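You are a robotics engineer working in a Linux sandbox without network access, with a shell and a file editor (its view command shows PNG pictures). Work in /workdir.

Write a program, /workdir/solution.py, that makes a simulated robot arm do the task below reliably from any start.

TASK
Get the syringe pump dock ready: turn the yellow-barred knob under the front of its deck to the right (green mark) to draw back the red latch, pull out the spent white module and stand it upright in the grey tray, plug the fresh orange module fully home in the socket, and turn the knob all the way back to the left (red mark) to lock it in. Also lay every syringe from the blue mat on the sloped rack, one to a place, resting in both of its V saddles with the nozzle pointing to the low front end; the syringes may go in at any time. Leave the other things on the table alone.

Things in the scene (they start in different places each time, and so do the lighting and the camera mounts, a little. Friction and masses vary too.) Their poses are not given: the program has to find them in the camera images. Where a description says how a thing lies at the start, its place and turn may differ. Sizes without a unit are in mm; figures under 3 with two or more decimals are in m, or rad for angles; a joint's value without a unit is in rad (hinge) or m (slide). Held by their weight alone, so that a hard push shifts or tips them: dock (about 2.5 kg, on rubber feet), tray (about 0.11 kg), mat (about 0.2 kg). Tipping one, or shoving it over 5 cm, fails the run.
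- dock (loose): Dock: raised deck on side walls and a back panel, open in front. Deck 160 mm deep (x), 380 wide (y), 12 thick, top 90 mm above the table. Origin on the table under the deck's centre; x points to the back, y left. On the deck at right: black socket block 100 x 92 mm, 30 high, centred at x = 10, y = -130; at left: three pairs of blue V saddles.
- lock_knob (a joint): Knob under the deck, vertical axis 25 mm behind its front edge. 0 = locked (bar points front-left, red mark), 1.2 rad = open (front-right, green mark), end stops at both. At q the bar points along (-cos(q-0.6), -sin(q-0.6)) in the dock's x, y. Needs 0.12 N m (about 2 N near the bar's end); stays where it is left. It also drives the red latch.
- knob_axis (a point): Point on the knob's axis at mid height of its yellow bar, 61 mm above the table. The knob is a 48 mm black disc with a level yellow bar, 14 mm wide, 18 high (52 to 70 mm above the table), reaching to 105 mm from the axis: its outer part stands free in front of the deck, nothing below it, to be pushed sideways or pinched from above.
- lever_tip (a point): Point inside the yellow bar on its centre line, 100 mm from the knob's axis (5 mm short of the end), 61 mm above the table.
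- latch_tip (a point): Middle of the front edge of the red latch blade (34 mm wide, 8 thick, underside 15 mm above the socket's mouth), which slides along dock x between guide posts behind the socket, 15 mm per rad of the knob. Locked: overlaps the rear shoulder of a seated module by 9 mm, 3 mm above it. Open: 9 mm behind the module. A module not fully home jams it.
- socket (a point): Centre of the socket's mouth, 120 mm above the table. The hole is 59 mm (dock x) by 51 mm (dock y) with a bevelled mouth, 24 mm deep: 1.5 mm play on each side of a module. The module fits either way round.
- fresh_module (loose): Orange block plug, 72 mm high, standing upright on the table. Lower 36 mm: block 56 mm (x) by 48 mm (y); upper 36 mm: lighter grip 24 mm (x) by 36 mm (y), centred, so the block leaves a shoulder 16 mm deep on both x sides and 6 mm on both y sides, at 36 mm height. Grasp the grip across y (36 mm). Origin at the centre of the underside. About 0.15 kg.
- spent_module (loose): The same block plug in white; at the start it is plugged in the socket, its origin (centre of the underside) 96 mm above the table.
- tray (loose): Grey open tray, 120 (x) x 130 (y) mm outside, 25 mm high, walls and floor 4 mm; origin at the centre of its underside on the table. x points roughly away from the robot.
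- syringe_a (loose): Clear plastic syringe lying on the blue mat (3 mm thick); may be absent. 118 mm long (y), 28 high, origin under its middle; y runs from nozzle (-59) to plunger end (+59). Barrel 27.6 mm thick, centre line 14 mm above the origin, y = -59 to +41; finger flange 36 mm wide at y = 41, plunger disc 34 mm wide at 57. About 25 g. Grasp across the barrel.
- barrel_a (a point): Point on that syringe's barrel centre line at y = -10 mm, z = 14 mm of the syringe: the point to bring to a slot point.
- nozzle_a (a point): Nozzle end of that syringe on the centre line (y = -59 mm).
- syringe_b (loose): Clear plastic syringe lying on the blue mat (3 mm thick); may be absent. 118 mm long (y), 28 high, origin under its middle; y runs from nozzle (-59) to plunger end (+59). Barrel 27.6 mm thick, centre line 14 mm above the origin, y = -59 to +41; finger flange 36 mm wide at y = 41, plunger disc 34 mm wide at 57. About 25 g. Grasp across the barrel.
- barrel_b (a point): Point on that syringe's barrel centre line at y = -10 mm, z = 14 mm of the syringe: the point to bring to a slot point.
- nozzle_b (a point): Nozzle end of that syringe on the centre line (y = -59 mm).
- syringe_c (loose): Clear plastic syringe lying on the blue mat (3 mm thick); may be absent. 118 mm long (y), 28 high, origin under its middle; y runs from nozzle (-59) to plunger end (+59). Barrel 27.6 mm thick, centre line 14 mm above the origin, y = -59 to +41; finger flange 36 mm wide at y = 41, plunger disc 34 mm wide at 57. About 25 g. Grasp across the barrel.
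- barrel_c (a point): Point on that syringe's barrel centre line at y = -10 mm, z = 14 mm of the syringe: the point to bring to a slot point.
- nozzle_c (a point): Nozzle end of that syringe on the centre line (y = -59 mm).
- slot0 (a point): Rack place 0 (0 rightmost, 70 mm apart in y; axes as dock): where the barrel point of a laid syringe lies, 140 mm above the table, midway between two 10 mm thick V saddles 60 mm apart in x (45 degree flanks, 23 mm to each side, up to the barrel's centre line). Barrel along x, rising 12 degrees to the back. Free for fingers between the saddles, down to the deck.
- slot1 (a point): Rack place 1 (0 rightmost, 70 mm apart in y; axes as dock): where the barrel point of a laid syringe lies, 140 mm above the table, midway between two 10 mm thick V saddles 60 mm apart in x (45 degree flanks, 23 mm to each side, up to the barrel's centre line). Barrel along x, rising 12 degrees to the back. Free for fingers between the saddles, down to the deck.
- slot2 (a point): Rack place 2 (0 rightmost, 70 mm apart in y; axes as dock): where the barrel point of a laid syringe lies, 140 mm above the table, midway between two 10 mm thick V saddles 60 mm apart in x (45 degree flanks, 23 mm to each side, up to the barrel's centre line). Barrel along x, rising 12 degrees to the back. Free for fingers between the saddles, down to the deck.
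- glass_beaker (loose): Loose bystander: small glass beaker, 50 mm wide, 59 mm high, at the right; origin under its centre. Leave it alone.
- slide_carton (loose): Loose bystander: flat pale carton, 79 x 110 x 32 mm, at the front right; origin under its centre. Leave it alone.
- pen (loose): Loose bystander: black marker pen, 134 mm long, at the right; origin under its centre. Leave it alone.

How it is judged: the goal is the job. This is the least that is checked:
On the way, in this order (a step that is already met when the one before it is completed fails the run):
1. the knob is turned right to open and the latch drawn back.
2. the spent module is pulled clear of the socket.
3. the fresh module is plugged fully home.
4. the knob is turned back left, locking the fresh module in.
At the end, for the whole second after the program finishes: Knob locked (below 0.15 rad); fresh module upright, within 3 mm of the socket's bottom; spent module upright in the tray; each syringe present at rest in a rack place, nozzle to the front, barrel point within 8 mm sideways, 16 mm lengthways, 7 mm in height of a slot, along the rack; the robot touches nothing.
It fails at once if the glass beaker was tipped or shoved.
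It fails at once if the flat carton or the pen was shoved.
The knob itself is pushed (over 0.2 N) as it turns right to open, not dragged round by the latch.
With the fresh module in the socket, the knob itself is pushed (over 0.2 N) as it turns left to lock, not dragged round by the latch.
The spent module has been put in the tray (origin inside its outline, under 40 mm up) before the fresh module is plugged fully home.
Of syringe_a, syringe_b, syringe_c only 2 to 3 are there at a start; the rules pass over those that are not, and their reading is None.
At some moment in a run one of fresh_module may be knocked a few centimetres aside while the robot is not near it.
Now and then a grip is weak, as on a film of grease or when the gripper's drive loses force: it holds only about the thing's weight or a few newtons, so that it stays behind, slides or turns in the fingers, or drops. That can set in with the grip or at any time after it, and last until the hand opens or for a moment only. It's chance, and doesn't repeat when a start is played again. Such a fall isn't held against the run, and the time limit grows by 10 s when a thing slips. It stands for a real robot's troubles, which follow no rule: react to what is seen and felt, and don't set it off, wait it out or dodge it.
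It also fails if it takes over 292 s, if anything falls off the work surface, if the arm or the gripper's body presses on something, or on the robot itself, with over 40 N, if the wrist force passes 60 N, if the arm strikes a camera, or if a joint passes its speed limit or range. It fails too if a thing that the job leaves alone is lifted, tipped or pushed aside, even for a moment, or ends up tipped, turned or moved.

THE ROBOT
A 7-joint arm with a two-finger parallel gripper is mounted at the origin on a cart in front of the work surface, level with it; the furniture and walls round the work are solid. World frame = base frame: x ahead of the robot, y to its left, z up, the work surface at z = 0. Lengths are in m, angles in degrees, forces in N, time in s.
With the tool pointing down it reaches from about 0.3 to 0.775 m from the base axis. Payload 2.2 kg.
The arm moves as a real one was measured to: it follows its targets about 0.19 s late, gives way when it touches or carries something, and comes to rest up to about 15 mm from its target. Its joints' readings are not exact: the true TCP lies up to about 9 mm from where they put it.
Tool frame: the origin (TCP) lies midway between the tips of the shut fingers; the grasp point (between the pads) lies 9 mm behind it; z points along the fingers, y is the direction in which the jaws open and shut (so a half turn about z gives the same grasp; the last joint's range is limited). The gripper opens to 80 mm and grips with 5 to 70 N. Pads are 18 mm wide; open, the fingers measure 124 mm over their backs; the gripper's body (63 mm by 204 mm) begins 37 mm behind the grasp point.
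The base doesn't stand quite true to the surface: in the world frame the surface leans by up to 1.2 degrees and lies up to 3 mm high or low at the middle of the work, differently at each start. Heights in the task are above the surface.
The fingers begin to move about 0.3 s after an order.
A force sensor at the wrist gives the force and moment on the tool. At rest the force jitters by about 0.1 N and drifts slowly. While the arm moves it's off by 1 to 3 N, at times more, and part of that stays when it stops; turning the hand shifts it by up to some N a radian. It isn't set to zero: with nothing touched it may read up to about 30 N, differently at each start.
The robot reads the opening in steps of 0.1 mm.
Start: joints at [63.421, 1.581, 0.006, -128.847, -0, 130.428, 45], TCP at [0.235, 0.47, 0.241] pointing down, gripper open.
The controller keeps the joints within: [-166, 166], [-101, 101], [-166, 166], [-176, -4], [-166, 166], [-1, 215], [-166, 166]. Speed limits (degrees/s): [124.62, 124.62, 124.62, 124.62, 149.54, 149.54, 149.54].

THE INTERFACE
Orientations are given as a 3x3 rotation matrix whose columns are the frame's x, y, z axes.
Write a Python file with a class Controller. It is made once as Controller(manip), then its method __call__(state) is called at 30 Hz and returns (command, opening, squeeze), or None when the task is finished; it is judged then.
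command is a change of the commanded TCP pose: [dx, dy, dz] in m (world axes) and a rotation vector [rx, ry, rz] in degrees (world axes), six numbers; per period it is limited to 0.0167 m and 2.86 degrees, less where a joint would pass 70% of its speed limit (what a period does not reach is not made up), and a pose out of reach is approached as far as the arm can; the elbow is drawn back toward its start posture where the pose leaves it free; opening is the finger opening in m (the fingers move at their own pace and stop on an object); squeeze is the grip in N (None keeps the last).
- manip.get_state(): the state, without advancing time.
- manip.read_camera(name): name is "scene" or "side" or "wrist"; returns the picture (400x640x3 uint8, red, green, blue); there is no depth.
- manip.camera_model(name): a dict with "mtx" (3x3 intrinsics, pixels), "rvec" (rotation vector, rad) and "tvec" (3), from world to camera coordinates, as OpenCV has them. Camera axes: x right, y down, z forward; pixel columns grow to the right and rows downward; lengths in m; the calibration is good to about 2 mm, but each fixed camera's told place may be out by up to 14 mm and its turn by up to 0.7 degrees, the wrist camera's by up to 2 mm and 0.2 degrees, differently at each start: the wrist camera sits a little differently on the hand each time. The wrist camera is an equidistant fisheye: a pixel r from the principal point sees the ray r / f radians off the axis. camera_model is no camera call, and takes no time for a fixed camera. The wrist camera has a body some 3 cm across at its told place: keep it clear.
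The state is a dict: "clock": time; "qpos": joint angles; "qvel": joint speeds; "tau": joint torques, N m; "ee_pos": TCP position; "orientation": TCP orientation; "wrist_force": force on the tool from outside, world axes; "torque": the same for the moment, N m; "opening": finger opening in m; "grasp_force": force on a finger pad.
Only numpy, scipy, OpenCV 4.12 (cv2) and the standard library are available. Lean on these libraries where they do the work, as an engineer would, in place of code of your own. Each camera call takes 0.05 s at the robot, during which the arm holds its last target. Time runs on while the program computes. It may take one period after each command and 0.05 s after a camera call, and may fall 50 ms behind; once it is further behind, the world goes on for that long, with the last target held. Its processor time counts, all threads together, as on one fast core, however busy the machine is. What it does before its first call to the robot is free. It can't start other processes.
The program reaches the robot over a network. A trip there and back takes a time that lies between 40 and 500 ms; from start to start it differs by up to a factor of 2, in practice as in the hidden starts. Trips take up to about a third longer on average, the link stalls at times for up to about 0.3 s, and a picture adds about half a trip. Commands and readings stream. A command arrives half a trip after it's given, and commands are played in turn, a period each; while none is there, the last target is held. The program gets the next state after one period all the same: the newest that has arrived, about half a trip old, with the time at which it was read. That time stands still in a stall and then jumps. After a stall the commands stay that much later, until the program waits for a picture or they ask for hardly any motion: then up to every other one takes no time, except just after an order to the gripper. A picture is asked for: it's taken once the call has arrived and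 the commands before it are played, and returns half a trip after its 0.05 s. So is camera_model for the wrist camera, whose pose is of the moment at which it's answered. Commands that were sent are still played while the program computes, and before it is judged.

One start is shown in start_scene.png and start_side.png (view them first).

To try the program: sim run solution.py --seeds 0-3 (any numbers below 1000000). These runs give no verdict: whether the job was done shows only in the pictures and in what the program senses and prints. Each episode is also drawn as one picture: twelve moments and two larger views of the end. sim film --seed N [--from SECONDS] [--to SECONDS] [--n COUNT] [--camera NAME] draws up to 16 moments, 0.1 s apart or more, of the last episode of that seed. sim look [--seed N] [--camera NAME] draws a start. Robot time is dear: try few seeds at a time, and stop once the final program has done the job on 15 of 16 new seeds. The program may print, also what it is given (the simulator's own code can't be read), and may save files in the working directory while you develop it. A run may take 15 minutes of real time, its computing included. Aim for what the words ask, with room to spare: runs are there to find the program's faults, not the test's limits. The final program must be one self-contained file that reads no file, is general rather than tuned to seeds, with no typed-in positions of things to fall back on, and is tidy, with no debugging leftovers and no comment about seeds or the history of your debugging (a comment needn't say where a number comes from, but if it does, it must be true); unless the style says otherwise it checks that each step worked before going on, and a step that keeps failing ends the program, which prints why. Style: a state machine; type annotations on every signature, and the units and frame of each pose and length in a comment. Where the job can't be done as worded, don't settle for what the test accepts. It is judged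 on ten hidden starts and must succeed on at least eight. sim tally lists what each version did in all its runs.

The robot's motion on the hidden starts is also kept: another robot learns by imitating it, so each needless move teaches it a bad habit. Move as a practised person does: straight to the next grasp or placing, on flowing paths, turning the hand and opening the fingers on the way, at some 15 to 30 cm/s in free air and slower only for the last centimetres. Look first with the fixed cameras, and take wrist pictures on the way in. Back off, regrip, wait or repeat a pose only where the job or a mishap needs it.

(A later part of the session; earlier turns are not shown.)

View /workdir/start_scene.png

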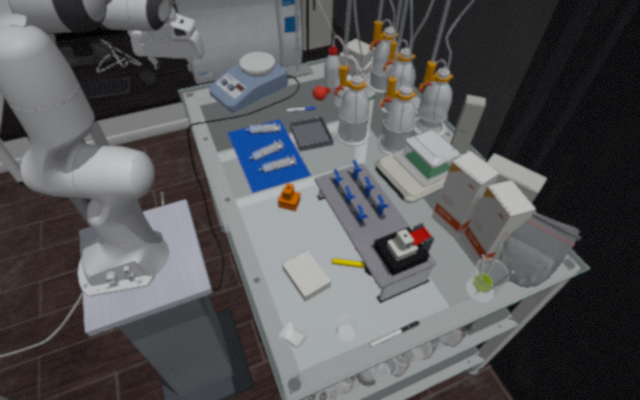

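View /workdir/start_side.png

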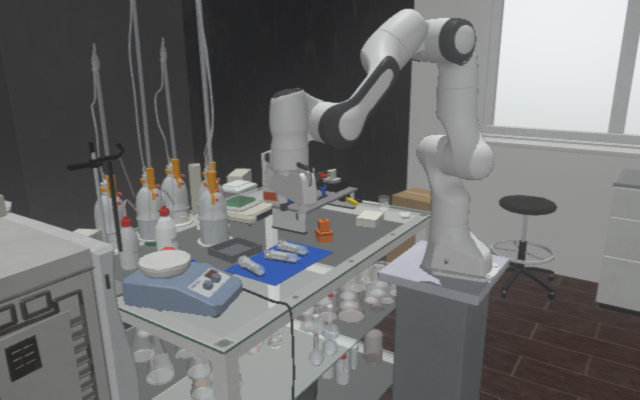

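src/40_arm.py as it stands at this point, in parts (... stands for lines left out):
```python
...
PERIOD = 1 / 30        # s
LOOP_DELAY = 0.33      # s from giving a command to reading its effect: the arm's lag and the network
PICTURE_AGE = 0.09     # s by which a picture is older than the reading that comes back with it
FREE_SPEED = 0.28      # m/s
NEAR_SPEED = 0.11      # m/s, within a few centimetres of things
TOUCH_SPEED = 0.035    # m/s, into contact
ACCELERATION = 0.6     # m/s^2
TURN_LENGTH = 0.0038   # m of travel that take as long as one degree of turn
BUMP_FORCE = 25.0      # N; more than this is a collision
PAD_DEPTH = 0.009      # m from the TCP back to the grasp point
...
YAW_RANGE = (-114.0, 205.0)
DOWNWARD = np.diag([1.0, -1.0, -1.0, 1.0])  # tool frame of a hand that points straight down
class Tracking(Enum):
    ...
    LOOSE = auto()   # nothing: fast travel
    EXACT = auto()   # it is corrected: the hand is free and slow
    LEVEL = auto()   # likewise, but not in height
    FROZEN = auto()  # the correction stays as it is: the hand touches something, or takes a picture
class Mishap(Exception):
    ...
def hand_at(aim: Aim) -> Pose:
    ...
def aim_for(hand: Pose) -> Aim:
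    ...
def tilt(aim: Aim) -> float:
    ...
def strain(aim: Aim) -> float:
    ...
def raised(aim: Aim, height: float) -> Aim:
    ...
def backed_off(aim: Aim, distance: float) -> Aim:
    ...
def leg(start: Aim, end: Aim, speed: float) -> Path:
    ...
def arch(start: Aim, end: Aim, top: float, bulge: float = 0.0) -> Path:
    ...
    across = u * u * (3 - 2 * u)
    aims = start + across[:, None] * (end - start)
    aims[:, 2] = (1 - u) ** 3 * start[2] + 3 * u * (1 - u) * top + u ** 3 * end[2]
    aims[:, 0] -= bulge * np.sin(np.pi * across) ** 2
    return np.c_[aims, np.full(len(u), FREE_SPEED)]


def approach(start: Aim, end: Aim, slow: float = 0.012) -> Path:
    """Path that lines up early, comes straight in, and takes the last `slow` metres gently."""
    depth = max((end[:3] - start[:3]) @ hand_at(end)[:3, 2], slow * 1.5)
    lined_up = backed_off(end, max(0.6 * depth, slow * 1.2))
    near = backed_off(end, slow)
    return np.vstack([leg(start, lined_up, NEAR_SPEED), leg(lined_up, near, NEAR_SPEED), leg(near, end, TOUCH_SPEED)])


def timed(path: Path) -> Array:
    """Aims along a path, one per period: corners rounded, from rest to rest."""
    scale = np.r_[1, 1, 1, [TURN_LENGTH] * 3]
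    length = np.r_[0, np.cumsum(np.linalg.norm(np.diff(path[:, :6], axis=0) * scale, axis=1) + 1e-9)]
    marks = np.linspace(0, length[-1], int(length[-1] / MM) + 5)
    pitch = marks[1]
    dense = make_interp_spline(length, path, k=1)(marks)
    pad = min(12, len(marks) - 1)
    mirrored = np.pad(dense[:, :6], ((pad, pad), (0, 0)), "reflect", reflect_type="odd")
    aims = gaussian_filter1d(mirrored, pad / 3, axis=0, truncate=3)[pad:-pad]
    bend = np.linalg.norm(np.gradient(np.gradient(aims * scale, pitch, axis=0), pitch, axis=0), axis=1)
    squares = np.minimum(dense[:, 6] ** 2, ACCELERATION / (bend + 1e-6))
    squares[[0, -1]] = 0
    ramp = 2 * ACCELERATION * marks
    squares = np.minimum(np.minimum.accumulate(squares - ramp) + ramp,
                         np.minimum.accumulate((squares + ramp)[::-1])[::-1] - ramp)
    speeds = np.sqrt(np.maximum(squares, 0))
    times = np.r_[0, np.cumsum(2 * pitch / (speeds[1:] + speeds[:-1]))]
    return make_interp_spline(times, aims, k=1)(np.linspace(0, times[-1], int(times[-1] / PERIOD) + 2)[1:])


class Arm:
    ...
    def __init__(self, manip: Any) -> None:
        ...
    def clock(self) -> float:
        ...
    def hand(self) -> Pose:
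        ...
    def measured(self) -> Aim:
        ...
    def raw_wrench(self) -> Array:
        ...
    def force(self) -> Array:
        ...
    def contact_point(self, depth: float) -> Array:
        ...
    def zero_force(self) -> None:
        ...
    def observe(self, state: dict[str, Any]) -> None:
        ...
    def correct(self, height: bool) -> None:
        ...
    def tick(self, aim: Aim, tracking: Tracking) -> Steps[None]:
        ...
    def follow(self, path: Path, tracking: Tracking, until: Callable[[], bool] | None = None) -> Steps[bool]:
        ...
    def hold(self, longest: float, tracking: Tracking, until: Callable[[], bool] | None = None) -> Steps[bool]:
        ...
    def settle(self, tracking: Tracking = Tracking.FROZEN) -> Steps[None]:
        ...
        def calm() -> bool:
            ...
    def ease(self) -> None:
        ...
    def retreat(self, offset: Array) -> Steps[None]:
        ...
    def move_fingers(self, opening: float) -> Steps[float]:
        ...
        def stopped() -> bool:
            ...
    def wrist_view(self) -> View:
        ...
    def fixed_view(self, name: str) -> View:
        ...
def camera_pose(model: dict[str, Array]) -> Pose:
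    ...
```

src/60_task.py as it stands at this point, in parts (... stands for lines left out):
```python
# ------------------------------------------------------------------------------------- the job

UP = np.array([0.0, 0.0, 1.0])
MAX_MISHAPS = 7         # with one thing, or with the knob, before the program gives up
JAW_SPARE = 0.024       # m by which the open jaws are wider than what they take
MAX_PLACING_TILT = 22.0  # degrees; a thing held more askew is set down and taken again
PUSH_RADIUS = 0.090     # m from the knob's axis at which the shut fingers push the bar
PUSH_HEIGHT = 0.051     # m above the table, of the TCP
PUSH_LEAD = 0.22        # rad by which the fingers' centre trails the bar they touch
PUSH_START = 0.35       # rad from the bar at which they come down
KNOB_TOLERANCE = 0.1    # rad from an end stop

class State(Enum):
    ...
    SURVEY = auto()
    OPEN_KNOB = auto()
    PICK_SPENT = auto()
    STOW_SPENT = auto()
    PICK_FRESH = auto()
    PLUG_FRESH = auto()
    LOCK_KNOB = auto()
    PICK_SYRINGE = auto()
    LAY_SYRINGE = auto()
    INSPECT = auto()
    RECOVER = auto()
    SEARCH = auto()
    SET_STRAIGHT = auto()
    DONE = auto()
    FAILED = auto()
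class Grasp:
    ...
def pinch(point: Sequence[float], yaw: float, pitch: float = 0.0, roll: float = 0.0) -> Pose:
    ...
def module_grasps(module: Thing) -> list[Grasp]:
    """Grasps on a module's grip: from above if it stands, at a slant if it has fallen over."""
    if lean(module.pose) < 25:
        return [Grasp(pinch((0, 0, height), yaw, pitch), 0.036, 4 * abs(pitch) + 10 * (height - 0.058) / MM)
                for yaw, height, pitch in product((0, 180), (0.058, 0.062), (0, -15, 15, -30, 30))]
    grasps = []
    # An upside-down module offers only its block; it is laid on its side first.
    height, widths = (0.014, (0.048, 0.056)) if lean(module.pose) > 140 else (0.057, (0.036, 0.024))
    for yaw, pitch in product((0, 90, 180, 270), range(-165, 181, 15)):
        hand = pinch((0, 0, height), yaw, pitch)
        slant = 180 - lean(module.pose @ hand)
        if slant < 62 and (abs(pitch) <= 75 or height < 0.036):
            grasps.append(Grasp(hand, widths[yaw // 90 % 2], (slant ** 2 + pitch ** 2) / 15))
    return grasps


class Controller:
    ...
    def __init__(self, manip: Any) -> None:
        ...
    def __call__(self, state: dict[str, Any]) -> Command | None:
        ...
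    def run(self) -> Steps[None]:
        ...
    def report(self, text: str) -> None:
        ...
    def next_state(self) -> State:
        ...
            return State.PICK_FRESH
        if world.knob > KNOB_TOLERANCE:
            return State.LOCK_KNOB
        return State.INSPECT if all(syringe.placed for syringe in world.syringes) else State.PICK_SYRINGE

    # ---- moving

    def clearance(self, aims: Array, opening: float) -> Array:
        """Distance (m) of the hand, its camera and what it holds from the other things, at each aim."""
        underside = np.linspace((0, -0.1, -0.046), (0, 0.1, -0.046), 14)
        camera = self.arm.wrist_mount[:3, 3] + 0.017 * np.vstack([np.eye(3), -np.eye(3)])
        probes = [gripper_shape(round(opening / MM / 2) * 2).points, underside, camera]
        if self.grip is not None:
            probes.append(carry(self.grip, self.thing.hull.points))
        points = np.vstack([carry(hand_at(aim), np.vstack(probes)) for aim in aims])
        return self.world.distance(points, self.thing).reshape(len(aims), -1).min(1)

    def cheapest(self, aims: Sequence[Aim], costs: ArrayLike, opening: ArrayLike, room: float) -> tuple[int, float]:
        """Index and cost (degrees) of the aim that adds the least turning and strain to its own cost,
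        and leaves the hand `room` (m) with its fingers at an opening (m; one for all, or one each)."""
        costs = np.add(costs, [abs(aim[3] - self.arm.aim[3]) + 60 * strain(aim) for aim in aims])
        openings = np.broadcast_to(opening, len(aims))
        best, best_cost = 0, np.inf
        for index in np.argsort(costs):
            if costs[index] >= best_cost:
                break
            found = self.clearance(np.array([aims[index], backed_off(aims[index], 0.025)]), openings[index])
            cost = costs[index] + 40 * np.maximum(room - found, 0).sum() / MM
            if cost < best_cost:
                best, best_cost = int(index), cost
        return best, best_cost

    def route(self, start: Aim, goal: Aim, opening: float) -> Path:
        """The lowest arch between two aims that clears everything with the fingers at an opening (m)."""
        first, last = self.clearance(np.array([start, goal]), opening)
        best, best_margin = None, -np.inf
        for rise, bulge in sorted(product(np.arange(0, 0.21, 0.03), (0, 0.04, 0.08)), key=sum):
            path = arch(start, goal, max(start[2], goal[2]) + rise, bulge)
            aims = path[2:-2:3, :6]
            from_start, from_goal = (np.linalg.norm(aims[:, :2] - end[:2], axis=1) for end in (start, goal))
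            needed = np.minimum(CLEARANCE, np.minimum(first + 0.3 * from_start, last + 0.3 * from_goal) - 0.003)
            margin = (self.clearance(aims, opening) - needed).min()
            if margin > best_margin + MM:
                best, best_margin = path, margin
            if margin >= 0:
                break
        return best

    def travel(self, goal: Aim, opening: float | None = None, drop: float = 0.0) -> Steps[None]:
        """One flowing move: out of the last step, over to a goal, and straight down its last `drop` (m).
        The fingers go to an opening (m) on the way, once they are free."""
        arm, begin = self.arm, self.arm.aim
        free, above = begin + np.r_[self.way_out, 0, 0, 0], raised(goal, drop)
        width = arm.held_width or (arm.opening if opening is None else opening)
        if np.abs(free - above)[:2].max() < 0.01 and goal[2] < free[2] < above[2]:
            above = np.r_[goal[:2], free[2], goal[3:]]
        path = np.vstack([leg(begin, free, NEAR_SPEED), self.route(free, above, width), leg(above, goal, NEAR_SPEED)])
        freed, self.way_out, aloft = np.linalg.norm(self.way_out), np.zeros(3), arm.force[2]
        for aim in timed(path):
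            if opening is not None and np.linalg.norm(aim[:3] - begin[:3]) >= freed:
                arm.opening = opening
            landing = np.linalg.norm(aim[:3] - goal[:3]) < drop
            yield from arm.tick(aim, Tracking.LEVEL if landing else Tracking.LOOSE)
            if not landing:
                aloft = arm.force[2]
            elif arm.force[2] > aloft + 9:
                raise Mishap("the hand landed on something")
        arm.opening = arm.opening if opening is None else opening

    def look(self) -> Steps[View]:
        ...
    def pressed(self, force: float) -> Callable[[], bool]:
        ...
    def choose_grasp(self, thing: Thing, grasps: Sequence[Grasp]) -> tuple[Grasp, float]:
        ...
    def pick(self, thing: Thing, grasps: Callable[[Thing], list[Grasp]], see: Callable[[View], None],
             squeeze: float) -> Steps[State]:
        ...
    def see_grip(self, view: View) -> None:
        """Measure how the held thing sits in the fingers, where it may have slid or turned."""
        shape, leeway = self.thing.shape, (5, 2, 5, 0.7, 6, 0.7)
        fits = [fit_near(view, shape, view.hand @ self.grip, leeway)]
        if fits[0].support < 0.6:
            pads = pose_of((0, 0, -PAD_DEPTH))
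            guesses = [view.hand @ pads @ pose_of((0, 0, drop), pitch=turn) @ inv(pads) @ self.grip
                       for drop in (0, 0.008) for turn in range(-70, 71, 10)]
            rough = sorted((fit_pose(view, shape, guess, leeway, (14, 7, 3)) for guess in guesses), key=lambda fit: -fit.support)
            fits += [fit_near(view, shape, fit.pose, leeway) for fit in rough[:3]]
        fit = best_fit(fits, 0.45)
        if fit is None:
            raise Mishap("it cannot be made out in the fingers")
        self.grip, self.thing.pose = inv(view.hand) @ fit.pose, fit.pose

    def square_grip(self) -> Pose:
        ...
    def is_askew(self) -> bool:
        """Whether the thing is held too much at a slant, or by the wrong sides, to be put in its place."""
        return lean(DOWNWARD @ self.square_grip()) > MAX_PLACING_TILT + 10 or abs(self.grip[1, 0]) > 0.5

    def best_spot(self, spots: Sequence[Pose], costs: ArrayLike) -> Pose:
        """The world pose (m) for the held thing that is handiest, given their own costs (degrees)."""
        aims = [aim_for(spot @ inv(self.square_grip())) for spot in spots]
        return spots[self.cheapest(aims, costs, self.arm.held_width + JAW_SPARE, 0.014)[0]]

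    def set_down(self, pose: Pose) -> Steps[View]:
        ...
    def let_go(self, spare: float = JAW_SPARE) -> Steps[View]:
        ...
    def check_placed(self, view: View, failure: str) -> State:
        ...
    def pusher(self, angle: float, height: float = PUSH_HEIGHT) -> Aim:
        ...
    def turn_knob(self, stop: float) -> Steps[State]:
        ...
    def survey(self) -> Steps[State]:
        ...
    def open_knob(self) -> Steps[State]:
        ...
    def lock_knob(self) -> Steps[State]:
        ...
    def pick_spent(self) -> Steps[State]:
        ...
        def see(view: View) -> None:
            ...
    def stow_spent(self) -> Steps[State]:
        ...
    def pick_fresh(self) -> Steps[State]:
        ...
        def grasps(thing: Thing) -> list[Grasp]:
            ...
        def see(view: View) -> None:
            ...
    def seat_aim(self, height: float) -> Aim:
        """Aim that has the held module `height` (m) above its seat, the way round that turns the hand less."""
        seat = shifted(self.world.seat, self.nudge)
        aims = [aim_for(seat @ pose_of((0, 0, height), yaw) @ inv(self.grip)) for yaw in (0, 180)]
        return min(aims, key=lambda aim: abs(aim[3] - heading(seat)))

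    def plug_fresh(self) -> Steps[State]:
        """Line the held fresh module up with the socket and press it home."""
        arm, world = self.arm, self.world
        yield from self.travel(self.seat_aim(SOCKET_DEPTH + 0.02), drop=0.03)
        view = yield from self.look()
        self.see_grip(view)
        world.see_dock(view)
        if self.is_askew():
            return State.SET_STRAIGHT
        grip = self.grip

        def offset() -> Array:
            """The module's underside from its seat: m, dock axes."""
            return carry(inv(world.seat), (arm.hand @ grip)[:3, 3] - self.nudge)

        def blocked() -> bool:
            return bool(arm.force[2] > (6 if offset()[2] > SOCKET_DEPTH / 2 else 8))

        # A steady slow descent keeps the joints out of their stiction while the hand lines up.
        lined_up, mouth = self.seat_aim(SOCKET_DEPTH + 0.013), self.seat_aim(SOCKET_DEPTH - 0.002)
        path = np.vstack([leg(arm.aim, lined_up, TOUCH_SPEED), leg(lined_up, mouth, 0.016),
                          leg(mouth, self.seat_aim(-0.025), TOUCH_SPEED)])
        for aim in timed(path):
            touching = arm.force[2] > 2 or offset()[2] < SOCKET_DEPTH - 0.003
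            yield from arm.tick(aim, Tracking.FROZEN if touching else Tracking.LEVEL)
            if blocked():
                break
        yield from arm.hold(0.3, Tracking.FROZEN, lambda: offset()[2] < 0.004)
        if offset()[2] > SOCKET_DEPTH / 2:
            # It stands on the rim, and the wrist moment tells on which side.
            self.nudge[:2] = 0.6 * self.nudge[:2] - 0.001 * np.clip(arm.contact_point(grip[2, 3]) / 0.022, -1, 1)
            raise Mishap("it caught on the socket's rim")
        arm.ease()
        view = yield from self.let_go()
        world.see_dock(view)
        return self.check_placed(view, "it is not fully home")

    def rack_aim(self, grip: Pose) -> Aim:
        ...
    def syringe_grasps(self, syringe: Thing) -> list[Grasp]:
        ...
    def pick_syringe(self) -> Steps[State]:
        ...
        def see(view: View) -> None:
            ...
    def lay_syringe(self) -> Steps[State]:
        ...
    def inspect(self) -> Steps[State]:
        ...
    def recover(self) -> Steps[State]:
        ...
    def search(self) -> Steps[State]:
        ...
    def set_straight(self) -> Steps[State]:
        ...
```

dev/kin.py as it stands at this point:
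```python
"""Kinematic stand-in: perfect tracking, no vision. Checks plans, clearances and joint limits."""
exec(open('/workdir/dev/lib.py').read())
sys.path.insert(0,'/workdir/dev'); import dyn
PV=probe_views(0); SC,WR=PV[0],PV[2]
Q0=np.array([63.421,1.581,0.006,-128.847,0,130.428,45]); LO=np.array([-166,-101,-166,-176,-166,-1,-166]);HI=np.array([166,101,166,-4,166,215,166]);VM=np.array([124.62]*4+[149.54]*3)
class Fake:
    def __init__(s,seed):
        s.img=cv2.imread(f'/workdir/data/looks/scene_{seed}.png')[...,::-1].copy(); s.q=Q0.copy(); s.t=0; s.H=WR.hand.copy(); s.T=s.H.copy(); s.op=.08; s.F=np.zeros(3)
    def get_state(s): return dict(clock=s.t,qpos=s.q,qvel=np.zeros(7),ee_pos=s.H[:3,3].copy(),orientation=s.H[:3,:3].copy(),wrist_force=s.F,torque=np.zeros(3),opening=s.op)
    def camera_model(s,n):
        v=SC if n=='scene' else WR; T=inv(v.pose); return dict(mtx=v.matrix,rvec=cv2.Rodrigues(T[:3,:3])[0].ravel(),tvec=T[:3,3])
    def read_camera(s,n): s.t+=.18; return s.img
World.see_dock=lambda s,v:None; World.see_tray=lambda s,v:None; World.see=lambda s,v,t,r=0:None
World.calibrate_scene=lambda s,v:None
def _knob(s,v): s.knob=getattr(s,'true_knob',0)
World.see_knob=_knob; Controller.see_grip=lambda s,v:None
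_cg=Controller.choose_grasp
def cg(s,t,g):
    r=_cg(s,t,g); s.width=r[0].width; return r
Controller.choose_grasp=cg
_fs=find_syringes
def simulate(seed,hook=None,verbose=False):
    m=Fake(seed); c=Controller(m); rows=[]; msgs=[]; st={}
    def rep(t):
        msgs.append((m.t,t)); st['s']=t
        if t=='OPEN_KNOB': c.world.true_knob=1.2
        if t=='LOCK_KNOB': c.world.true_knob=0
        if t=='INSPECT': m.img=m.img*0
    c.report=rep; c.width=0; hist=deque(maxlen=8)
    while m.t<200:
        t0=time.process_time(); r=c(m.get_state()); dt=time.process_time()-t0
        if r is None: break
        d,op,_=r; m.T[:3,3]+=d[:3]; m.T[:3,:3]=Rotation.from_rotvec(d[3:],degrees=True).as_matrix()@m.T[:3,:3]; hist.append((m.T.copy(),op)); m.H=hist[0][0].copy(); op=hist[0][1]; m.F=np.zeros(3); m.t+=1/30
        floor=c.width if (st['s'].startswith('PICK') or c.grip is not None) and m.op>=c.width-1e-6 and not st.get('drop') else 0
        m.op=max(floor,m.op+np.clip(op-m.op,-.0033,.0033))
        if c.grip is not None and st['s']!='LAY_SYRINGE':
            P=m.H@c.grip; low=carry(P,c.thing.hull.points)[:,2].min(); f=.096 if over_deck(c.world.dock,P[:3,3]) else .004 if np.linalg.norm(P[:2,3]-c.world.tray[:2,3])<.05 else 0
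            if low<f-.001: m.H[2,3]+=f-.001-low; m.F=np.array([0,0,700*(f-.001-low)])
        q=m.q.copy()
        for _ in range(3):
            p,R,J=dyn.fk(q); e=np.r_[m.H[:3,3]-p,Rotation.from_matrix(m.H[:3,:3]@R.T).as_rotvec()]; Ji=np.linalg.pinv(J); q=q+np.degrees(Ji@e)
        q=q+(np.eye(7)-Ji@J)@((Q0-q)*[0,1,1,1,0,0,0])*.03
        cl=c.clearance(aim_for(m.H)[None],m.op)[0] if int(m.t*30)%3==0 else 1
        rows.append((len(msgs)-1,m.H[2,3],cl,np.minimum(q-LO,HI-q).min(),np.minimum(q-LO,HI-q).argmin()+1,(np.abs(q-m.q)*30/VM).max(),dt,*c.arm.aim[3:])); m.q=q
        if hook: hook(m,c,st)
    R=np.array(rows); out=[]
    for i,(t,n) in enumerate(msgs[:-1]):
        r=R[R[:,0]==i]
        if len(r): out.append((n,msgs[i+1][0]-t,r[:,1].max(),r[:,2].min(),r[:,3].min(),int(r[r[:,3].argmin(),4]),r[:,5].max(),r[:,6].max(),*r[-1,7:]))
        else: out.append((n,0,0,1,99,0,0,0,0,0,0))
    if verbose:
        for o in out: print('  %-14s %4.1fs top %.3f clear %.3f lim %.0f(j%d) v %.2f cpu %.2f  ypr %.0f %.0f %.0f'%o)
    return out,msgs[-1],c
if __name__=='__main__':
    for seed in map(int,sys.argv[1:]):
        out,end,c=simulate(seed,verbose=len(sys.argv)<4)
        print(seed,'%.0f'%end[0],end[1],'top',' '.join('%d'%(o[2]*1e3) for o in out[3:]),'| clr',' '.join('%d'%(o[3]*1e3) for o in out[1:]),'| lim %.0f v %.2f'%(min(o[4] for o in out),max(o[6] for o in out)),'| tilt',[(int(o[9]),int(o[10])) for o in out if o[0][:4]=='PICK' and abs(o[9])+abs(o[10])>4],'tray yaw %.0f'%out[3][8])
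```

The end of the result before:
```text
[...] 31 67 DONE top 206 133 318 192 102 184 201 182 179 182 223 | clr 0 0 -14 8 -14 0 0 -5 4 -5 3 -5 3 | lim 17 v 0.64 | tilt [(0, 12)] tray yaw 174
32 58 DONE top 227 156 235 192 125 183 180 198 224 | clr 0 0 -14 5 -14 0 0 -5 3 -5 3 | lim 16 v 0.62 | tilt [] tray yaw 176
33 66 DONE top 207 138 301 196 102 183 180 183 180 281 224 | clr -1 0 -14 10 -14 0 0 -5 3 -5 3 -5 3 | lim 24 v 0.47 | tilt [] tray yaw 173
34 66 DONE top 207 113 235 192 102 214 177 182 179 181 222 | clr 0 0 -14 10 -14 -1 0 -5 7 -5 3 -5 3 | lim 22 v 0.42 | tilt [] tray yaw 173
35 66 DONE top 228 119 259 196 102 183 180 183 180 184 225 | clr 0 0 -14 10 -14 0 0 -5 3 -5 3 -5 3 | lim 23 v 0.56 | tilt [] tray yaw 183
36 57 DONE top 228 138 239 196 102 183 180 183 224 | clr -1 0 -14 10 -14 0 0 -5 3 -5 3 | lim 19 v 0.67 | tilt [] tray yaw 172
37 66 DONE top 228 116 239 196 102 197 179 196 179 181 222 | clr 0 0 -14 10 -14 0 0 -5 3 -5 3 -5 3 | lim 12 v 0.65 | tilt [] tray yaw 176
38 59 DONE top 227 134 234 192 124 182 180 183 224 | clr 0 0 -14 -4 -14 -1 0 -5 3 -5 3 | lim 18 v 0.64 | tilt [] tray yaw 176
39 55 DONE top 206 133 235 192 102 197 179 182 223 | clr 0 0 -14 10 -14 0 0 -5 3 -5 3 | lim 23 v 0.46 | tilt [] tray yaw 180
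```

```bash
cd /workdir; python3 - <<'E'
exec(open('dev/edit.py').read())
sub('src/40_arm.py',[
(("def arch(","def approach"),'''def arch(start: Aim, end: Aim, top: float, corner: float, bulge: float) -> Path:
    """Path that rises to z = `top` (m) and comes down again in quarter ellipses, each a share `corner`
    of the way, and bows towards the robot by `bulge` (m). The hand turns as it travels."""
    across = (1 - np.cos(np.linspace(0, np.pi, 49))) / 2
    aims = start + across[:, None] * (end - start)
    climb, descent = (1 - np.sqrt(1 - np.maximum(1 - share / corner, 0) ** 2) for share in (across, 1 - across))
    aims[:, 2] = top - (top - start[2]) * climb - (top - end[2]) * descent
    aims[:, 0] -= bulge * np.sin(np.pi * across) ** 2
    return np.c_[aims, np.full(len(across), FREE_SPEED)]


def path_length(path: Path) -> float:
    """Distance (m) that the TCP travels along a path."""
    return float(np.linalg.norm(np.diff(path[:, :3], axis=0), axis=1).sum())


'''),
("    scale = np.r_[1, 1, 1, [TURN_LENGTH] * 3]\n    length","    scale = np.r_[1, 1, 1, [TURN_LENGTH] * 3]\n    length"),
("    squares = np.minimum(dense[:, 6] ** 2, ACCELERATION / (bend + 1e-6))\n","""    # Close to the base, reaching in or out turns the elbow fast.
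    radius = np.hypot(aims[:, 0], aims[:, 1])
    reaching = np.hypot(np.gradient(radius, pitch), np.gradient(aims[:, 2], pitch)) + 1e-6
    squares = np.minimum(np.minimum(dense[:, 6], 0.45 * radius / reaching) ** 2, ACCELERATION / (bend + 1e-6))
"""),
])
sub('src/60_task.py',[
(("    def clearance(","    def cheapest"),'''    def probes(self, aims: Array, opening: float) -> Array:
        """For each aim, world points (m) all over the hand, its camera and what it holds."""
        underside = np.linspace((0, -0.1, -0.046), (0, 0.1, -0.046), 14)
        camera = self.arm.wrist_mount[:3, 3] + 0.017 * np.vstack([np.eye(3), -np.eye(3)])
        points = np.vstack([gripper_shape(round(opening / MM / 2) * 2).points, underside, camera])
        if self.grip is not None:
            points = np.vstack([points, carry(self.grip, self.thing.hull.points)])
        return np.array([carry(hand_at(aim), points) for aim in aims])

    def clearance(self, probes: Array) -> Array:
        """Distance (m) of each set of probes from everything but the thing worked on."""
        return self.world.distance(probes.reshape(-1, 3), self.thing).reshape(len(probes), -1).min(1)

'''),
("self.clearance(np.array([aims[index], backed_off(aims[index], 0.025)]), openings[index])","self.clearance(self.probes(np.array([aims[index], backed_off(aims[index], 0.025)]), openings[index]))"),
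(("    def route(","    def travel"),'''    def route(self, start: Aim, goal: Aim, opening: float) -> Path:
        """The shortest arch between two aims that clears everything with the fingers at an opening (m)."""
        lowest = max(start[2], goal[2])
        paths = sorted((arch(start, goal, lowest + rise, corner, bulge) for rise, corner, bulge
                        in product(np.arange(0, 0.16, 0.02), (0.5, 0.3, 0.15), (0, 0.04, 0.08))), key=path_length)
        paths.insert(0, arch(start, goal, lowest, 1.0, 0.0))
        aims = paths[0][::3, :6]
        probes = self.probes(aims, opening)
        first, last = self.clearance(probes[[0, -1]])
        from_start, from_goal = (np.linalg.norm(aims[:, :2] - end[:2], axis=1) for end in (start, goal))
        needed = np.minimum(CLEARANCE, np.minimum(first + 0.25 * from_start, last + 0.25 * from_goal) - 0.003)
        best, best_cost = paths[0], np.inf
        for path in paths:
            if path_length(path) >= best_cost:
                break
            room = self.clearance(probes + (path[::3, :3] - aims[:, :3])[:, None])
            cost = path_length(path) + 15 * np.maximum(needed - room, 0).max()
            if cost < best_cost:
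                best, best_cost = path, cost
        return best

'''),
(("    if lean(module.pose) < 25:","    grasps = []\n"),'''    if lean(module.pose) < 25:
        # Across the narrow side only if the hand has no room otherwise.
        return [Grasp(pinch((0, 0, height), yaw, pitch), 0.024 if yaw % 180 else 0.036,
                      3 * (yaw % 180) + 12 * abs(pitch) + 10 * (height - 0.058) / MM)
                for yaw, height, pitch in product((0, 90, 180, 270), (0.058, 0.062), (0, -15, 15))]
'''),
("lean(DOWNWARD @ self.square_grip()) > MAX_PLACING_TILT + 10 or abs(self.grip[1, 0]) > 0.5","lean(DOWNWARD @ self.square_grip()) > MAX_PLACING_TILT"),
("MAX_PLACING_TILT = 22.0","MAX_PLACING_TILT = 25.0"),
("held too much at a slant, or by the wrong sides, to be put","held too much at a slant to be put"),
("        shape, leeway = self.thing.shape, (5, 2, 5, 0.7, 6, 0.7)\n","        # The jaws leave it free to slide between them and to turn about their axis.\n        shape, axes = self.thing.shape, self.grip[:3, :3].T ** 2\n        leeway = np.r_[axes @ (5, 2, 5), axes @ (0.7, 6, 0.7)]\n"),
("abs(aim[3] - heading(seat)))","abs(aim[3] - heading(seat) - 45))"),
("        view = yield from self.let_go()\n        world.see_dock(view)","        # Across the narrow side a finger stands just in front of the latch.\n        view = yield from self.let_go(JAW_SPARE if arm.held_width > 0.03 else 0.01)\n        world.see_dock(view)"),
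])
sub('dev/kin.py',[("c.clearance(aim_for(m.H)[None],m.op)[0]","c.clearance(c.probes(aim_for(m.H)[None],m.op))[0]"),("'tray yaw %.0f'%out[3][8]","'tray yaw %.0f'%out[3][8],'plug yaw %.0f'%out[5][8],'cpu %.2f'%max(o[7] for o in out[1:])")])
E
export OMP_NUM_THREADS=1 OPENBLAS_NUM_THREADS=1; for k in 0 1 2 3; do python3 dev/kin.py $(seq $((k*10)) $((k*10+9))) > data/kin$k.txt 2>&1 & done; wait; cat data/kin?.txt | sed 's/DONE //'
```

```text
0 54 top 229 119 224 199 101 183 184 183 225 | clr 0 0 -14 10 -14 0 0 -5 3 -5 3 | lim 24 v 0.50 | tilt [] tray yaw 176 plug yaw 3 cpu 0.31
1 55 top 229 116 239 195 101 183 183 183 224 | clr 0 0 -14 9 -14 -1 0 -5 3 -5 3 | lim 15 v 0.57 | tilt [] tray yaw 186 plug yaw 7 cpu 0.26
2 70 top 229 119 243 199 100 183 183 183 183 183 224 | clr 0 0 -14 10 -14 -1 0 -5 3 -5 3 -5 3 | lim 21 v 0.43 | tilt [] tray yaw 186 plug yaw 2 cpu 0.34
3 57 top 249 117 244 199 100 182 182 182 223 | clr 0 0 -14 8 -14 0 0 -5 3 -5 3 | lim 17 v 0.60 | tilt [] tray yaw 187 plug yaw 88 cpu 0.22
4 56 top 229 115 240 195 101 183 183 183 224 | clr 0 0 -14 9 -14 0 0 -5 3 -5 3 | lim 17 v 0.61 | tilt [] tray yaw 179 plug yaw 4 cpu 0.30
5 64 top 229 117 244 199 101 182 182 182 182 182 223 | clr 0 0 -14 10 -14 0 0 -5 3 -5 3 -5 3 | lim 15 v 0.62 | tilt [] tray yaw 175 plug yaw 83 cpu 0.33
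6 56 top 229 117 224 199 100 182 182 182 223 | clr 0 0 -14 10 -14 0 0 -5 3 -5 3 | lim 20 v 0.41 | tilt [] tray yaw 184 plug yaw -3 cpu 0.30
7 55 top 229 135 224 178 100 182 182 182 223 | clr 0 0 -14 3 -14 0 0 -5 3 -5 3 | lim 15 v 0.62 | tilt [(-14, 0)] tray yaw 178 plug yaw -3 cpu 0.27
8 56 top 209 137 244 199 100 182 182 182 223 | clr 0 0 -14 10 -14 -1 0 -5 3 -5 3 | lim 12 v 0.66 | tilt [] tray yaw 175 plug yaw 96 cpu 0.32
9 67 top 209 115 220 195 101 183 183 183 184 184 225 | clr -1 0 -14 10 -14 0 0 -5 3 -5 3 -5 3 | lim 24 v 0.47 | tilt [] tray yaw 176 plug yaw 4 cpu 0.34
10 69 top 209 119 244 199 101 184 185 183 184 184 225 | clr -1 0 -14 9 -14 0 0 -5 -2 -5 3 -5 3 | lim 18 v 0.67 | tilt [] tray yaw 172 plug yaw 95 cpu 0.34
11 66 top 229 117 244 199 100 182 182 182 182 182 223 | clr 0 0 -14 9 -14 0 0 -5 3 -5 3 -5 3 | lim 17 v 0.61 | tilt [] tray yaw 181 plug yaw 80 cpu 0.33
12 63 top 229 119 224 199 101 183 183 183 183 183 224 | clr 0 0 -14 10 -14 -1 0 -5 3 -5 3 -5 3 | lim 21 v 0.42 | tilt [] tray yaw 177 plug yaw -9 cpu 0.29
13 56 top 209 135 220 195 101 183 184 184 225 | clr -1 0 -14 10 -14 0 0 -5 3 -5 3 | lim 24 v 0.57 | tilt [] tray yaw 178 plug yaw -5 cpu 0.33
14 66 top 190 118 244 199 100 182 183 184 184 182 223 | clr 0 0 -14 8 -14 -1 0 -5 3 -5 4 -5 3 | lim 21 v 0.43 | tilt [(0, 12)] tray yaw 174 plug yaw 96 cpu 0.33
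15 68 top 229 119 224 199 101 183 183 183 183 183 224 | clr 0 0 -14 10 -14 0 0 -5 3 -5 3 -5 3 | lim 20 v 0.42 | tilt [] tray yaw 181 plug yaw -1 cpu 0.35
16 56 top 229 117 244 199 100 182 182 183 225 | clr -1 0 -14 9 -14 0 0 -5 3 -6 4 | lim 21 v 0.41 | tilt [(0, -12)] tray yaw 180 plug yaw -5 cpu 0.28
17 63 top 209 118 224 199 101 182 183 183 183 183 224 | clr 0 0 -14 9 -14 -1 0 -5 3 -5 3 -5 3 | lim 20 v 0.40 | tilt [] tray yaw 179 plug yaw 7 cpu 0.38
18 57 top 229 116 244 199 100 181 182 181 222 | clr 0 0 -14 10 -14 -1 0 -5 3 -5 3 | lim 20 v 0.47 | tilt [] tray yaw 184 plug yaw 93 cpu 0.29
19 54 top 209 135 244 199 100 181 182 181 222 | clr -1 0 -14 0 -14 0 0 -5 3 -5 3 | lim 24 v 0.52 | tilt [(-14, 0)] tray yaw 174 plug yaw 80 cpu 0.33
20 54 top 209 118 224 199 101 183 183 183 224 | clr 0 0 -14 9 -14 -1 0 -5 3 -5 3 | lim 20 v 0.45 | tilt [] tray yaw 173 plug yaw 2 cpu 0.27
21 66 top 229 117 224 199 100 182 182 182 182 182 223 | clr 0 0 -14 9 -14 -1 0 -5 3 -5 3 -5 3 | lim 22 v 0.46 | tilt [] tray yaw 187 plug yaw -2 cpu 0.27
22 70 top 229 134 220 195 100 182 183 183 183 183 224 | clr -1 0 -14 10 -14 -1 0 -5 3 -5 3 -5 3 | lim 20 v 0.46 | tilt [] tray yaw 178 plug yaw 3 cpu 0.30
23 64 top 229 134 220 195 100 183 183 183 183 183 224 | clr 0 0 -14 9 -14 -1 0 -5 3 -5 3 -5 3 | lim 24 v 0.43 | tilt [] tray yaw 186 plug yaw 2 cpu 0.29
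24 56 top 329 118 224 199 101 183 183 183 224 | clr 0 0 -14 10 -14 0 0 -5 3 -5 3 | lim 19 v 0.52 | tilt [] tray yaw 187 plug yaw 1 cpu 0.29
25 56 top 229 132 220 195 100 181 182 181 222 | clr -1 0 -14 10 -14 0 0 -5 3 -5 3 | lim 17 v 0.46 | tilt [] tray yaw 179 plug yaw -2 cpu 0.30
26 65 top 229 119 224 199 101 183 183 183 184 184 225 | clr 0 0 -14 9 -14 0 0 -5 3 -5 3 -5 3 | lim 22 v 0.64 | tilt [] tray yaw 181 plug yaw 4 cpu 0.36
27 58 top 229 119 244 199 101 183 203 183 224 | clr 0 0 -14 7 -14 0 0 -5 3 -5 3 | lim 16 v 0.39 | tilt [] tray yaw 177 plug yaw 5 cpu 0.30
28 66 top 209 116 244 198 100 182 183 182 183 183 224 | clr 0 0 -14 7 -14 0 0 -5 3 -5 3 -5 3 | lim 22 v 0.57 | tilt [(14, 0)] tray yaw 181 plug yaw -7 cpu 0.33
29 67 top 229 133 220 195 100 182 182 182 182 182 223 | clr -1 0 -14 10 -14 0 0 -5 3 -5 3 -5 3 | lim 21 v 0.47 | tilt [] tray yaw 186 plug yaw 2 cpu 0.28
30 63 top 229 119 224 199 100 183 183 183 183 184 225 | clr -1 0 -14 9 -14 0 0 -5 3 -5 3 -5 3 | lim 22 v 0.41 | tilt [] tray yaw 181 plug yaw 1 cpu 0.33
31 67 top 209 113 240 195 100 184 204 182 182 182 223 | clr 0 0 -14 8 -14 0 0 -5 4 -5 3 -5 3 | lim 17 v 0.64 | tilt [(0, 12)] tray yaw 174 plug yaw -2 cpu 0.37
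32 58 top 229 134 220 195 101 183 183 183 224 | clr 0 0 -14 5 -14 0 0 -5 3 -5 3 | lim 12 v 0.63 | tilt [] tray yaw 176 plug yaw -3 cpu 0.28
33 66 top 190 118 244 199 100 183 183 183 183 183 224 | clr 0 0 -14 10 -14 -1 0 -5 3 -5 3 -5 3 | lim 24 v 0.49 | tilt [] tray yaw 173 plug yaw -3 cpu 0.35
34 66 top 190 113 220 195 100 180 180 182 182 181 222 | clr 0 0 -14 10 -14 -1 0 -5 7 -5 3 -5 3 | lim 22 v 0.44 | tilt [] tray yaw 173 plug yaw 1 cpu 0.34
35 66 top 230 119 224 199 101 183 184 183 184 184 225 | clr 0 0 -14 10 -14 0 0 -5 3 -5 3 -5 3 | lim 23 v 0.56 | tilt [] tray yaw 183 plug yaw 7 cpu 0.32
36 57 top 229 119 224 199 101 183 183 183 224 | clr -1 0 -14 9 -14 0 0 -5 3 -5 3 | lim 19 v 0.67 | tilt [] tray yaw 172 plug yaw -3 cpu 0.32
37 66 top 229 116 224 199 100 182 182 182 182 181 222 | clr 0 0 -14 10 -14 -1 0 -5 3 -5 3 -5 3 | lim 13 v 0.65 | tilt [] tray yaw 176 plug yaw 1 cpu 0.33
38 59 top 229 134 219 195 120 182 183 183 224 | clr 0 0 -14 10 -14 0 0 -5 3 -5 3 | lim 16 v 0.64 | tilt [] tray yaw 176 plug yaw 91 cpu 0.30
39 55 top 209 133 220 195 100 182 182 182 223 | clr -1 0 -14 10 -14 -1 0 -5 3 -5 3 | lim 23 v 0.46 | tilt [] tray yaw 180 plug yaw -5 cpu 0.31
```

```bash
cd /workdir; python3 - <<'E'
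exec(open('dev/edit.py').read())
sub('src/60_task.py',[("np.arange(0, 0.16, 0.02), (0.5, 0.3, 0.15), (0, 0.04, 0.08)","np.arange(0, 0.13, 0.02), (0.5, 0.3, 0.15), (0, 0.04, 0.08, 0.12)"),
("aims = [aim_for(spot @ inv(self.square_grip())) for spot in spots]\n        return spots","release = inv(self.square_grip())\n        aims = [raised(aim_for(spot @ release), 0.005) for spot in spots]\n        return spots"),
("self.arm.held_width + JAW_SPARE, 0.014)","self.arm.held_width + JAW_SPARE, 0.0105)")])
sub('dev/kin.py',[("; m.q=q\n","\n        if verbose and rows[-1][5]>.55: print(round(m.t,2),st['s'],(q-m.q)*30/VM,q)\n        m.q=q\n")])
E
export OMP_NUM_THREADS=1 OPENBLAS_NUM_THREADS=1; python3 dev/kin.py 24 36 | cut -c1-150
```

```text
  SURVEY          3.9s top 0.242 clear 0.040 lim 21(j4) v 0.28 cpu 0.65  ypr 1 0 0
  OPEN_KNOB       3.7s top 0.170 clear -0.001 lim 42(j4) v 0.23 cpu 0.02  ypr 1 0 0
  PICK_SPENT      3.6s top 0.210 clear 0.001 lim 50(j4) v 0.40 cpu 0.03  ypr 1 0 0
  STOW_SPENT      7.0s top 0.210 clear -0.015 lim 32(j4) v 0.29 cpu 0.30  ypr 172 -0 0
  PICK_FRESH      4.8s top 0.119 clear 0.010 lim 19(j4) v 0.28 cpu 0.09  ypr 72 -0 0
  PLUG_FRESH      6.7s top 0.224 clear -0.014 lim 20(j4) v 0.36 cpu 0.01  ypr 1 0 0
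  LOCK_KNOB       4.6s top 0.200 clear -0.002 lim 42(j4) v 0.24 cpu 0.03  ypr 1 0 0
  PICK_SYRINGE    5.1s top 0.101 clear 0.001 lim 22(j4) v 0.25 cpu 0.05  ypr 13 0 0
  LAY_SYRINGE     4.9s top 0.183 clear -0.006 lim 32(j4) v 0.28 cpu 0.01  ypr 1 -12 0
  PICK_SYRINGE    4.7s top 0.183 clear 0.004 lim 25(j7) v 0.52 cpu 0.04  ypr -59 0 0
  LAY_SYRINGE     4.6s top 0.183 clear -0.006 lim 25(j7) v 0.52 cpu 0.01  ypr 1 -12 0
  INSPECT         1.6s top 0.224 clear 0.004 lim 47(j4) v 0.18 cpu 0.01  ypr 1 -12 0
24 55 DONE top 209 118 224 199 101 183 183 183 224 | clr 0 0 -14 10 -14 -1 0 -5 3 -5 3 | lim 19 v 0.52 | tilt [] tray yaw 172 plug yaw 1 cpu 0.30
41.83 LAY_SYRINGE [-0.15   0.066 -0.019  0.088  0.105  0.053 -0.553] [  -1.047    6.74    -0.086 -135.606   -6.538  150.949 -108.286]
41.86 LAY_SYRINGE [-0.154  0.071 -0.013  0.093  0.114  0.051 -0.56 ] [  -1.687    7.034   -0.139 -135.218   -5.968  151.206 -111.077]
41.89 LAY_SYRINGE [-0.159  0.076 -0.006  0.098  0.124  0.049 -0.567] [  -2.348    7.348   -0.164 -134.809   -5.352  151.449 -113.901]
41.93 LAY_SYRINGE [-0.164  0.08   0.001  0.104  0.133  0.046 -0.573] [  -3.028    7.681   -0.162 -134.377   -4.691  151.677 -116.758]
41.96 LAY_SYRINGE [-0.169  0.085  0.008  0.11   0.141  0.042 -0.579] [  -3.73     8.035   -0.13  -133.921   -3.987  151.886 -119.645]
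41.99 LAY_SYRINGE [-0.174  0.09   0.015  0.116  0.149  0.038 -0.585] [  -4.454    8.407   -0.068 -133.44    -3.242  152.075 -122.561]
42.03 LAY_SYRINGE [-0.173  0.091  0.021  0.118  0.151  0.032 -0.568] [  -5.173    8.785    0.021 -132.952   -2.491  152.233 -125.393]
45.45 PICK_SYRINGE [ 0.184 -0.058 -0.098 -0.041 -0.151 -0.041  0.559] [  -4.417   12.304   -2.333 -130.087   -1.343  153.627 -127.073]
45.49 PICK_SYRINGE [ 0.194 -0.059 -0.1   -0.041 -0.161 -0.049  0.605] [  -3.611   12.059   -2.749 -130.255   -2.145  153.383 -124.056]
45.52 PICK_SYRINGE [ 0.203 -0.06  -0.101 -0.039 -0.169 -0.059  0.649] [  -2.768   11.811   -3.166 -130.416   -2.988  153.091 -120.819]
45.55 PICK_SYRINGE [ 0.203 -0.058 -0.096 -0.035 -0.17  -0.067  0.668] [  -1.926   11.57    -3.564 -130.56    -3.834  152.757 -117.491]
45.59 PICK_SYRINGE [ 0.195 -0.054 -0.086 -0.029 -0.163 -0.074  0.662] [  -1.116   11.345   -3.923 -130.681   -4.646  152.39  -114.192]
45.62 PICK_SYRINGE [ 0.187 -0.051 -0.077 -0.024 -0.155 -0.079  0.655] [  -0.34    11.134   -4.245 -130.78    -5.42   151.995 -110.927]
45.65 PICK_SYRINGE [ 0.179 -0.048 -0.069 -0.019 -0.147 -0.085  0.648] [   0.405   10.937   -4.53  -130.859   -6.154  151.571 -107.698]
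45.69 PICK_SYRINGE [ 0.172 -0.044 -0.06  -0.014 -0.138 -0.09   0.64 ] [   1.119   10.753   -4.779 -130.918   -6.843  151.121 -104.507]
45.72 PICK_SYRINGE [ 0.165 -0.042 -0.052 -0.01  -0.129 -0.095  0.632] [   1.802   10.581   -4.994 -130.958   -7.487  150.646 -101.357]
45.75 PICK_SYRINGE [ 0.158 -0.038 -0.044 -0.005 -0.12  -0.099  0.624] [   2.458   10.422   -5.177 -130.981   -8.083  150.151  -98.248]
45.79 PICK_SYRINGE [ 0.151 -0.036 -0.036 -0.001 -0.11  -0.103  0.615] [   3.086   10.273   -5.328 -130.986   -8.63   149.635  -95.182]
45.82 PICK_SYRINGE [ 0.145 -0.033 -0.03   0.002 -0.1   -0.107  0.607] [   3.688   10.136   -5.451 -130.976   -9.128  149.103  -92.158]
45.85 PICK_SYRINGE [ 0.139 -0.03  -0.023  0.006 -0.09  -0.11   0.598] [   4.267   10.011   -5.547 -130.952   -9.577  148.556  -89.177]
45.89 PICK_SYRINGE [ 0.134 -0.028 -0.017  0.009 -0.08  -0.112  0.59 ] [   4.822    9.895   -5.617 -130.913   -9.978  147.996  -86.238]
45.92 PICK_SYRINGE [ 0.129 -0.025 -0.011  0.012 -0.071 -0.114  0.581] [   5.357    9.791   -5.665 -130.862  -10.331  147.428  -83.34 ]
45.95 PICK_SYRINGE [ 0.124 -0.023 -0.006  0.015 -0.061 -0.116  0.573] [   5.871    9.696   -5.692 -130.799  -10.637  146.85   -80.482]
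45.99 PICK_SYRINGE [ 0.119 -0.021 -0.002  0.018 -0.052 -0.117  0.565] [   6.367    9.61    -5.699 -130.725  -10.897  146.267  -77.664]
46.02 PICK_SYRINGE [ 0.115 -0.018  0.002  0.02  -0.044 -0.118  0.558] [   6.847    9.535   -5.69  -130.641  -11.114  145.681  -74.883]
46.05 PICK_SYRINGE [ 0.112 -0.016  0.006  0.022 -0.035 -0.118  0.551] [   7.31     9.467   -5.665 -130.547  -11.289  145.092  -72.138]
  SURVEY          3.9s top 0.242 clear 0.040 lim 19(j4) v 0.28 cpu 0.62  ypr -3 0 0
  OPEN_KNOB       3.7s top 0.170 clear -0.002 lim 38(j4) v 0.24 cpu 0.02  ypr -3 0 0
  PICK_SPENT      3.6s top 0.210 clear 0.000 lim 44(j4) v 0.40 cpu 0.02  ypr -3 0 0
  STOW_SPENT      7.1s top 0.230 clear -0.015 lim 38(j4) v 0.27 cpu 0.26  ypr 172 -0 -0
  PICK_FRESH      5.0s top 0.119 clear 0.009 lim 24(j4) v 0.33 cpu 0.08  ypr 77 -0 0
  PLUG_FRESH      6.6s top 0.224 clear -0.015 lim 24(j4) v 0.37 cpu 0.01  ypr -3 0 0
  LOCK_KNOB       4.6s top 0.200 clear -0.001 lim 38(j4) v 0.25 cpu 0.03  ypr -3 0 0
  PICK_SYRINGE    5.1s top 0.101 clear 0.000 lim 23(j4) v 0.18 cpu 0.06  ypr 87 0 0
  LAY_SYRINGE     4.9s top 0.183 clear -0.006 lim 22(j7) v 0.58 cpu 0.01  ypr 177 12 -0
  PICK_SYRINGE    6.4s top 0.184 clear 0.004 lim 22(j7) v 0.67 cpu 0.04  ypr -47 0 0
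  LAY_SYRINGE     4.6s top 0.184 clear -0.006 lim 39(j7) v 0.45 cpu 0.01  ypr -3 -12 0
  INSPECT         1.6s top 0.225 clear 0.004 lim 46(j4) v 0.18 cpu 0.01  ypr -3 -12 0
36 57 DONE top 229 118 224 199 101 183 183 183 224 | clr -1 0 -14 9 -14 0 0 -5 3 -5 3 | lim 19 v 0.67 | tilt [] tray yaw 172 plug yaw -3 cpu 0.26
```

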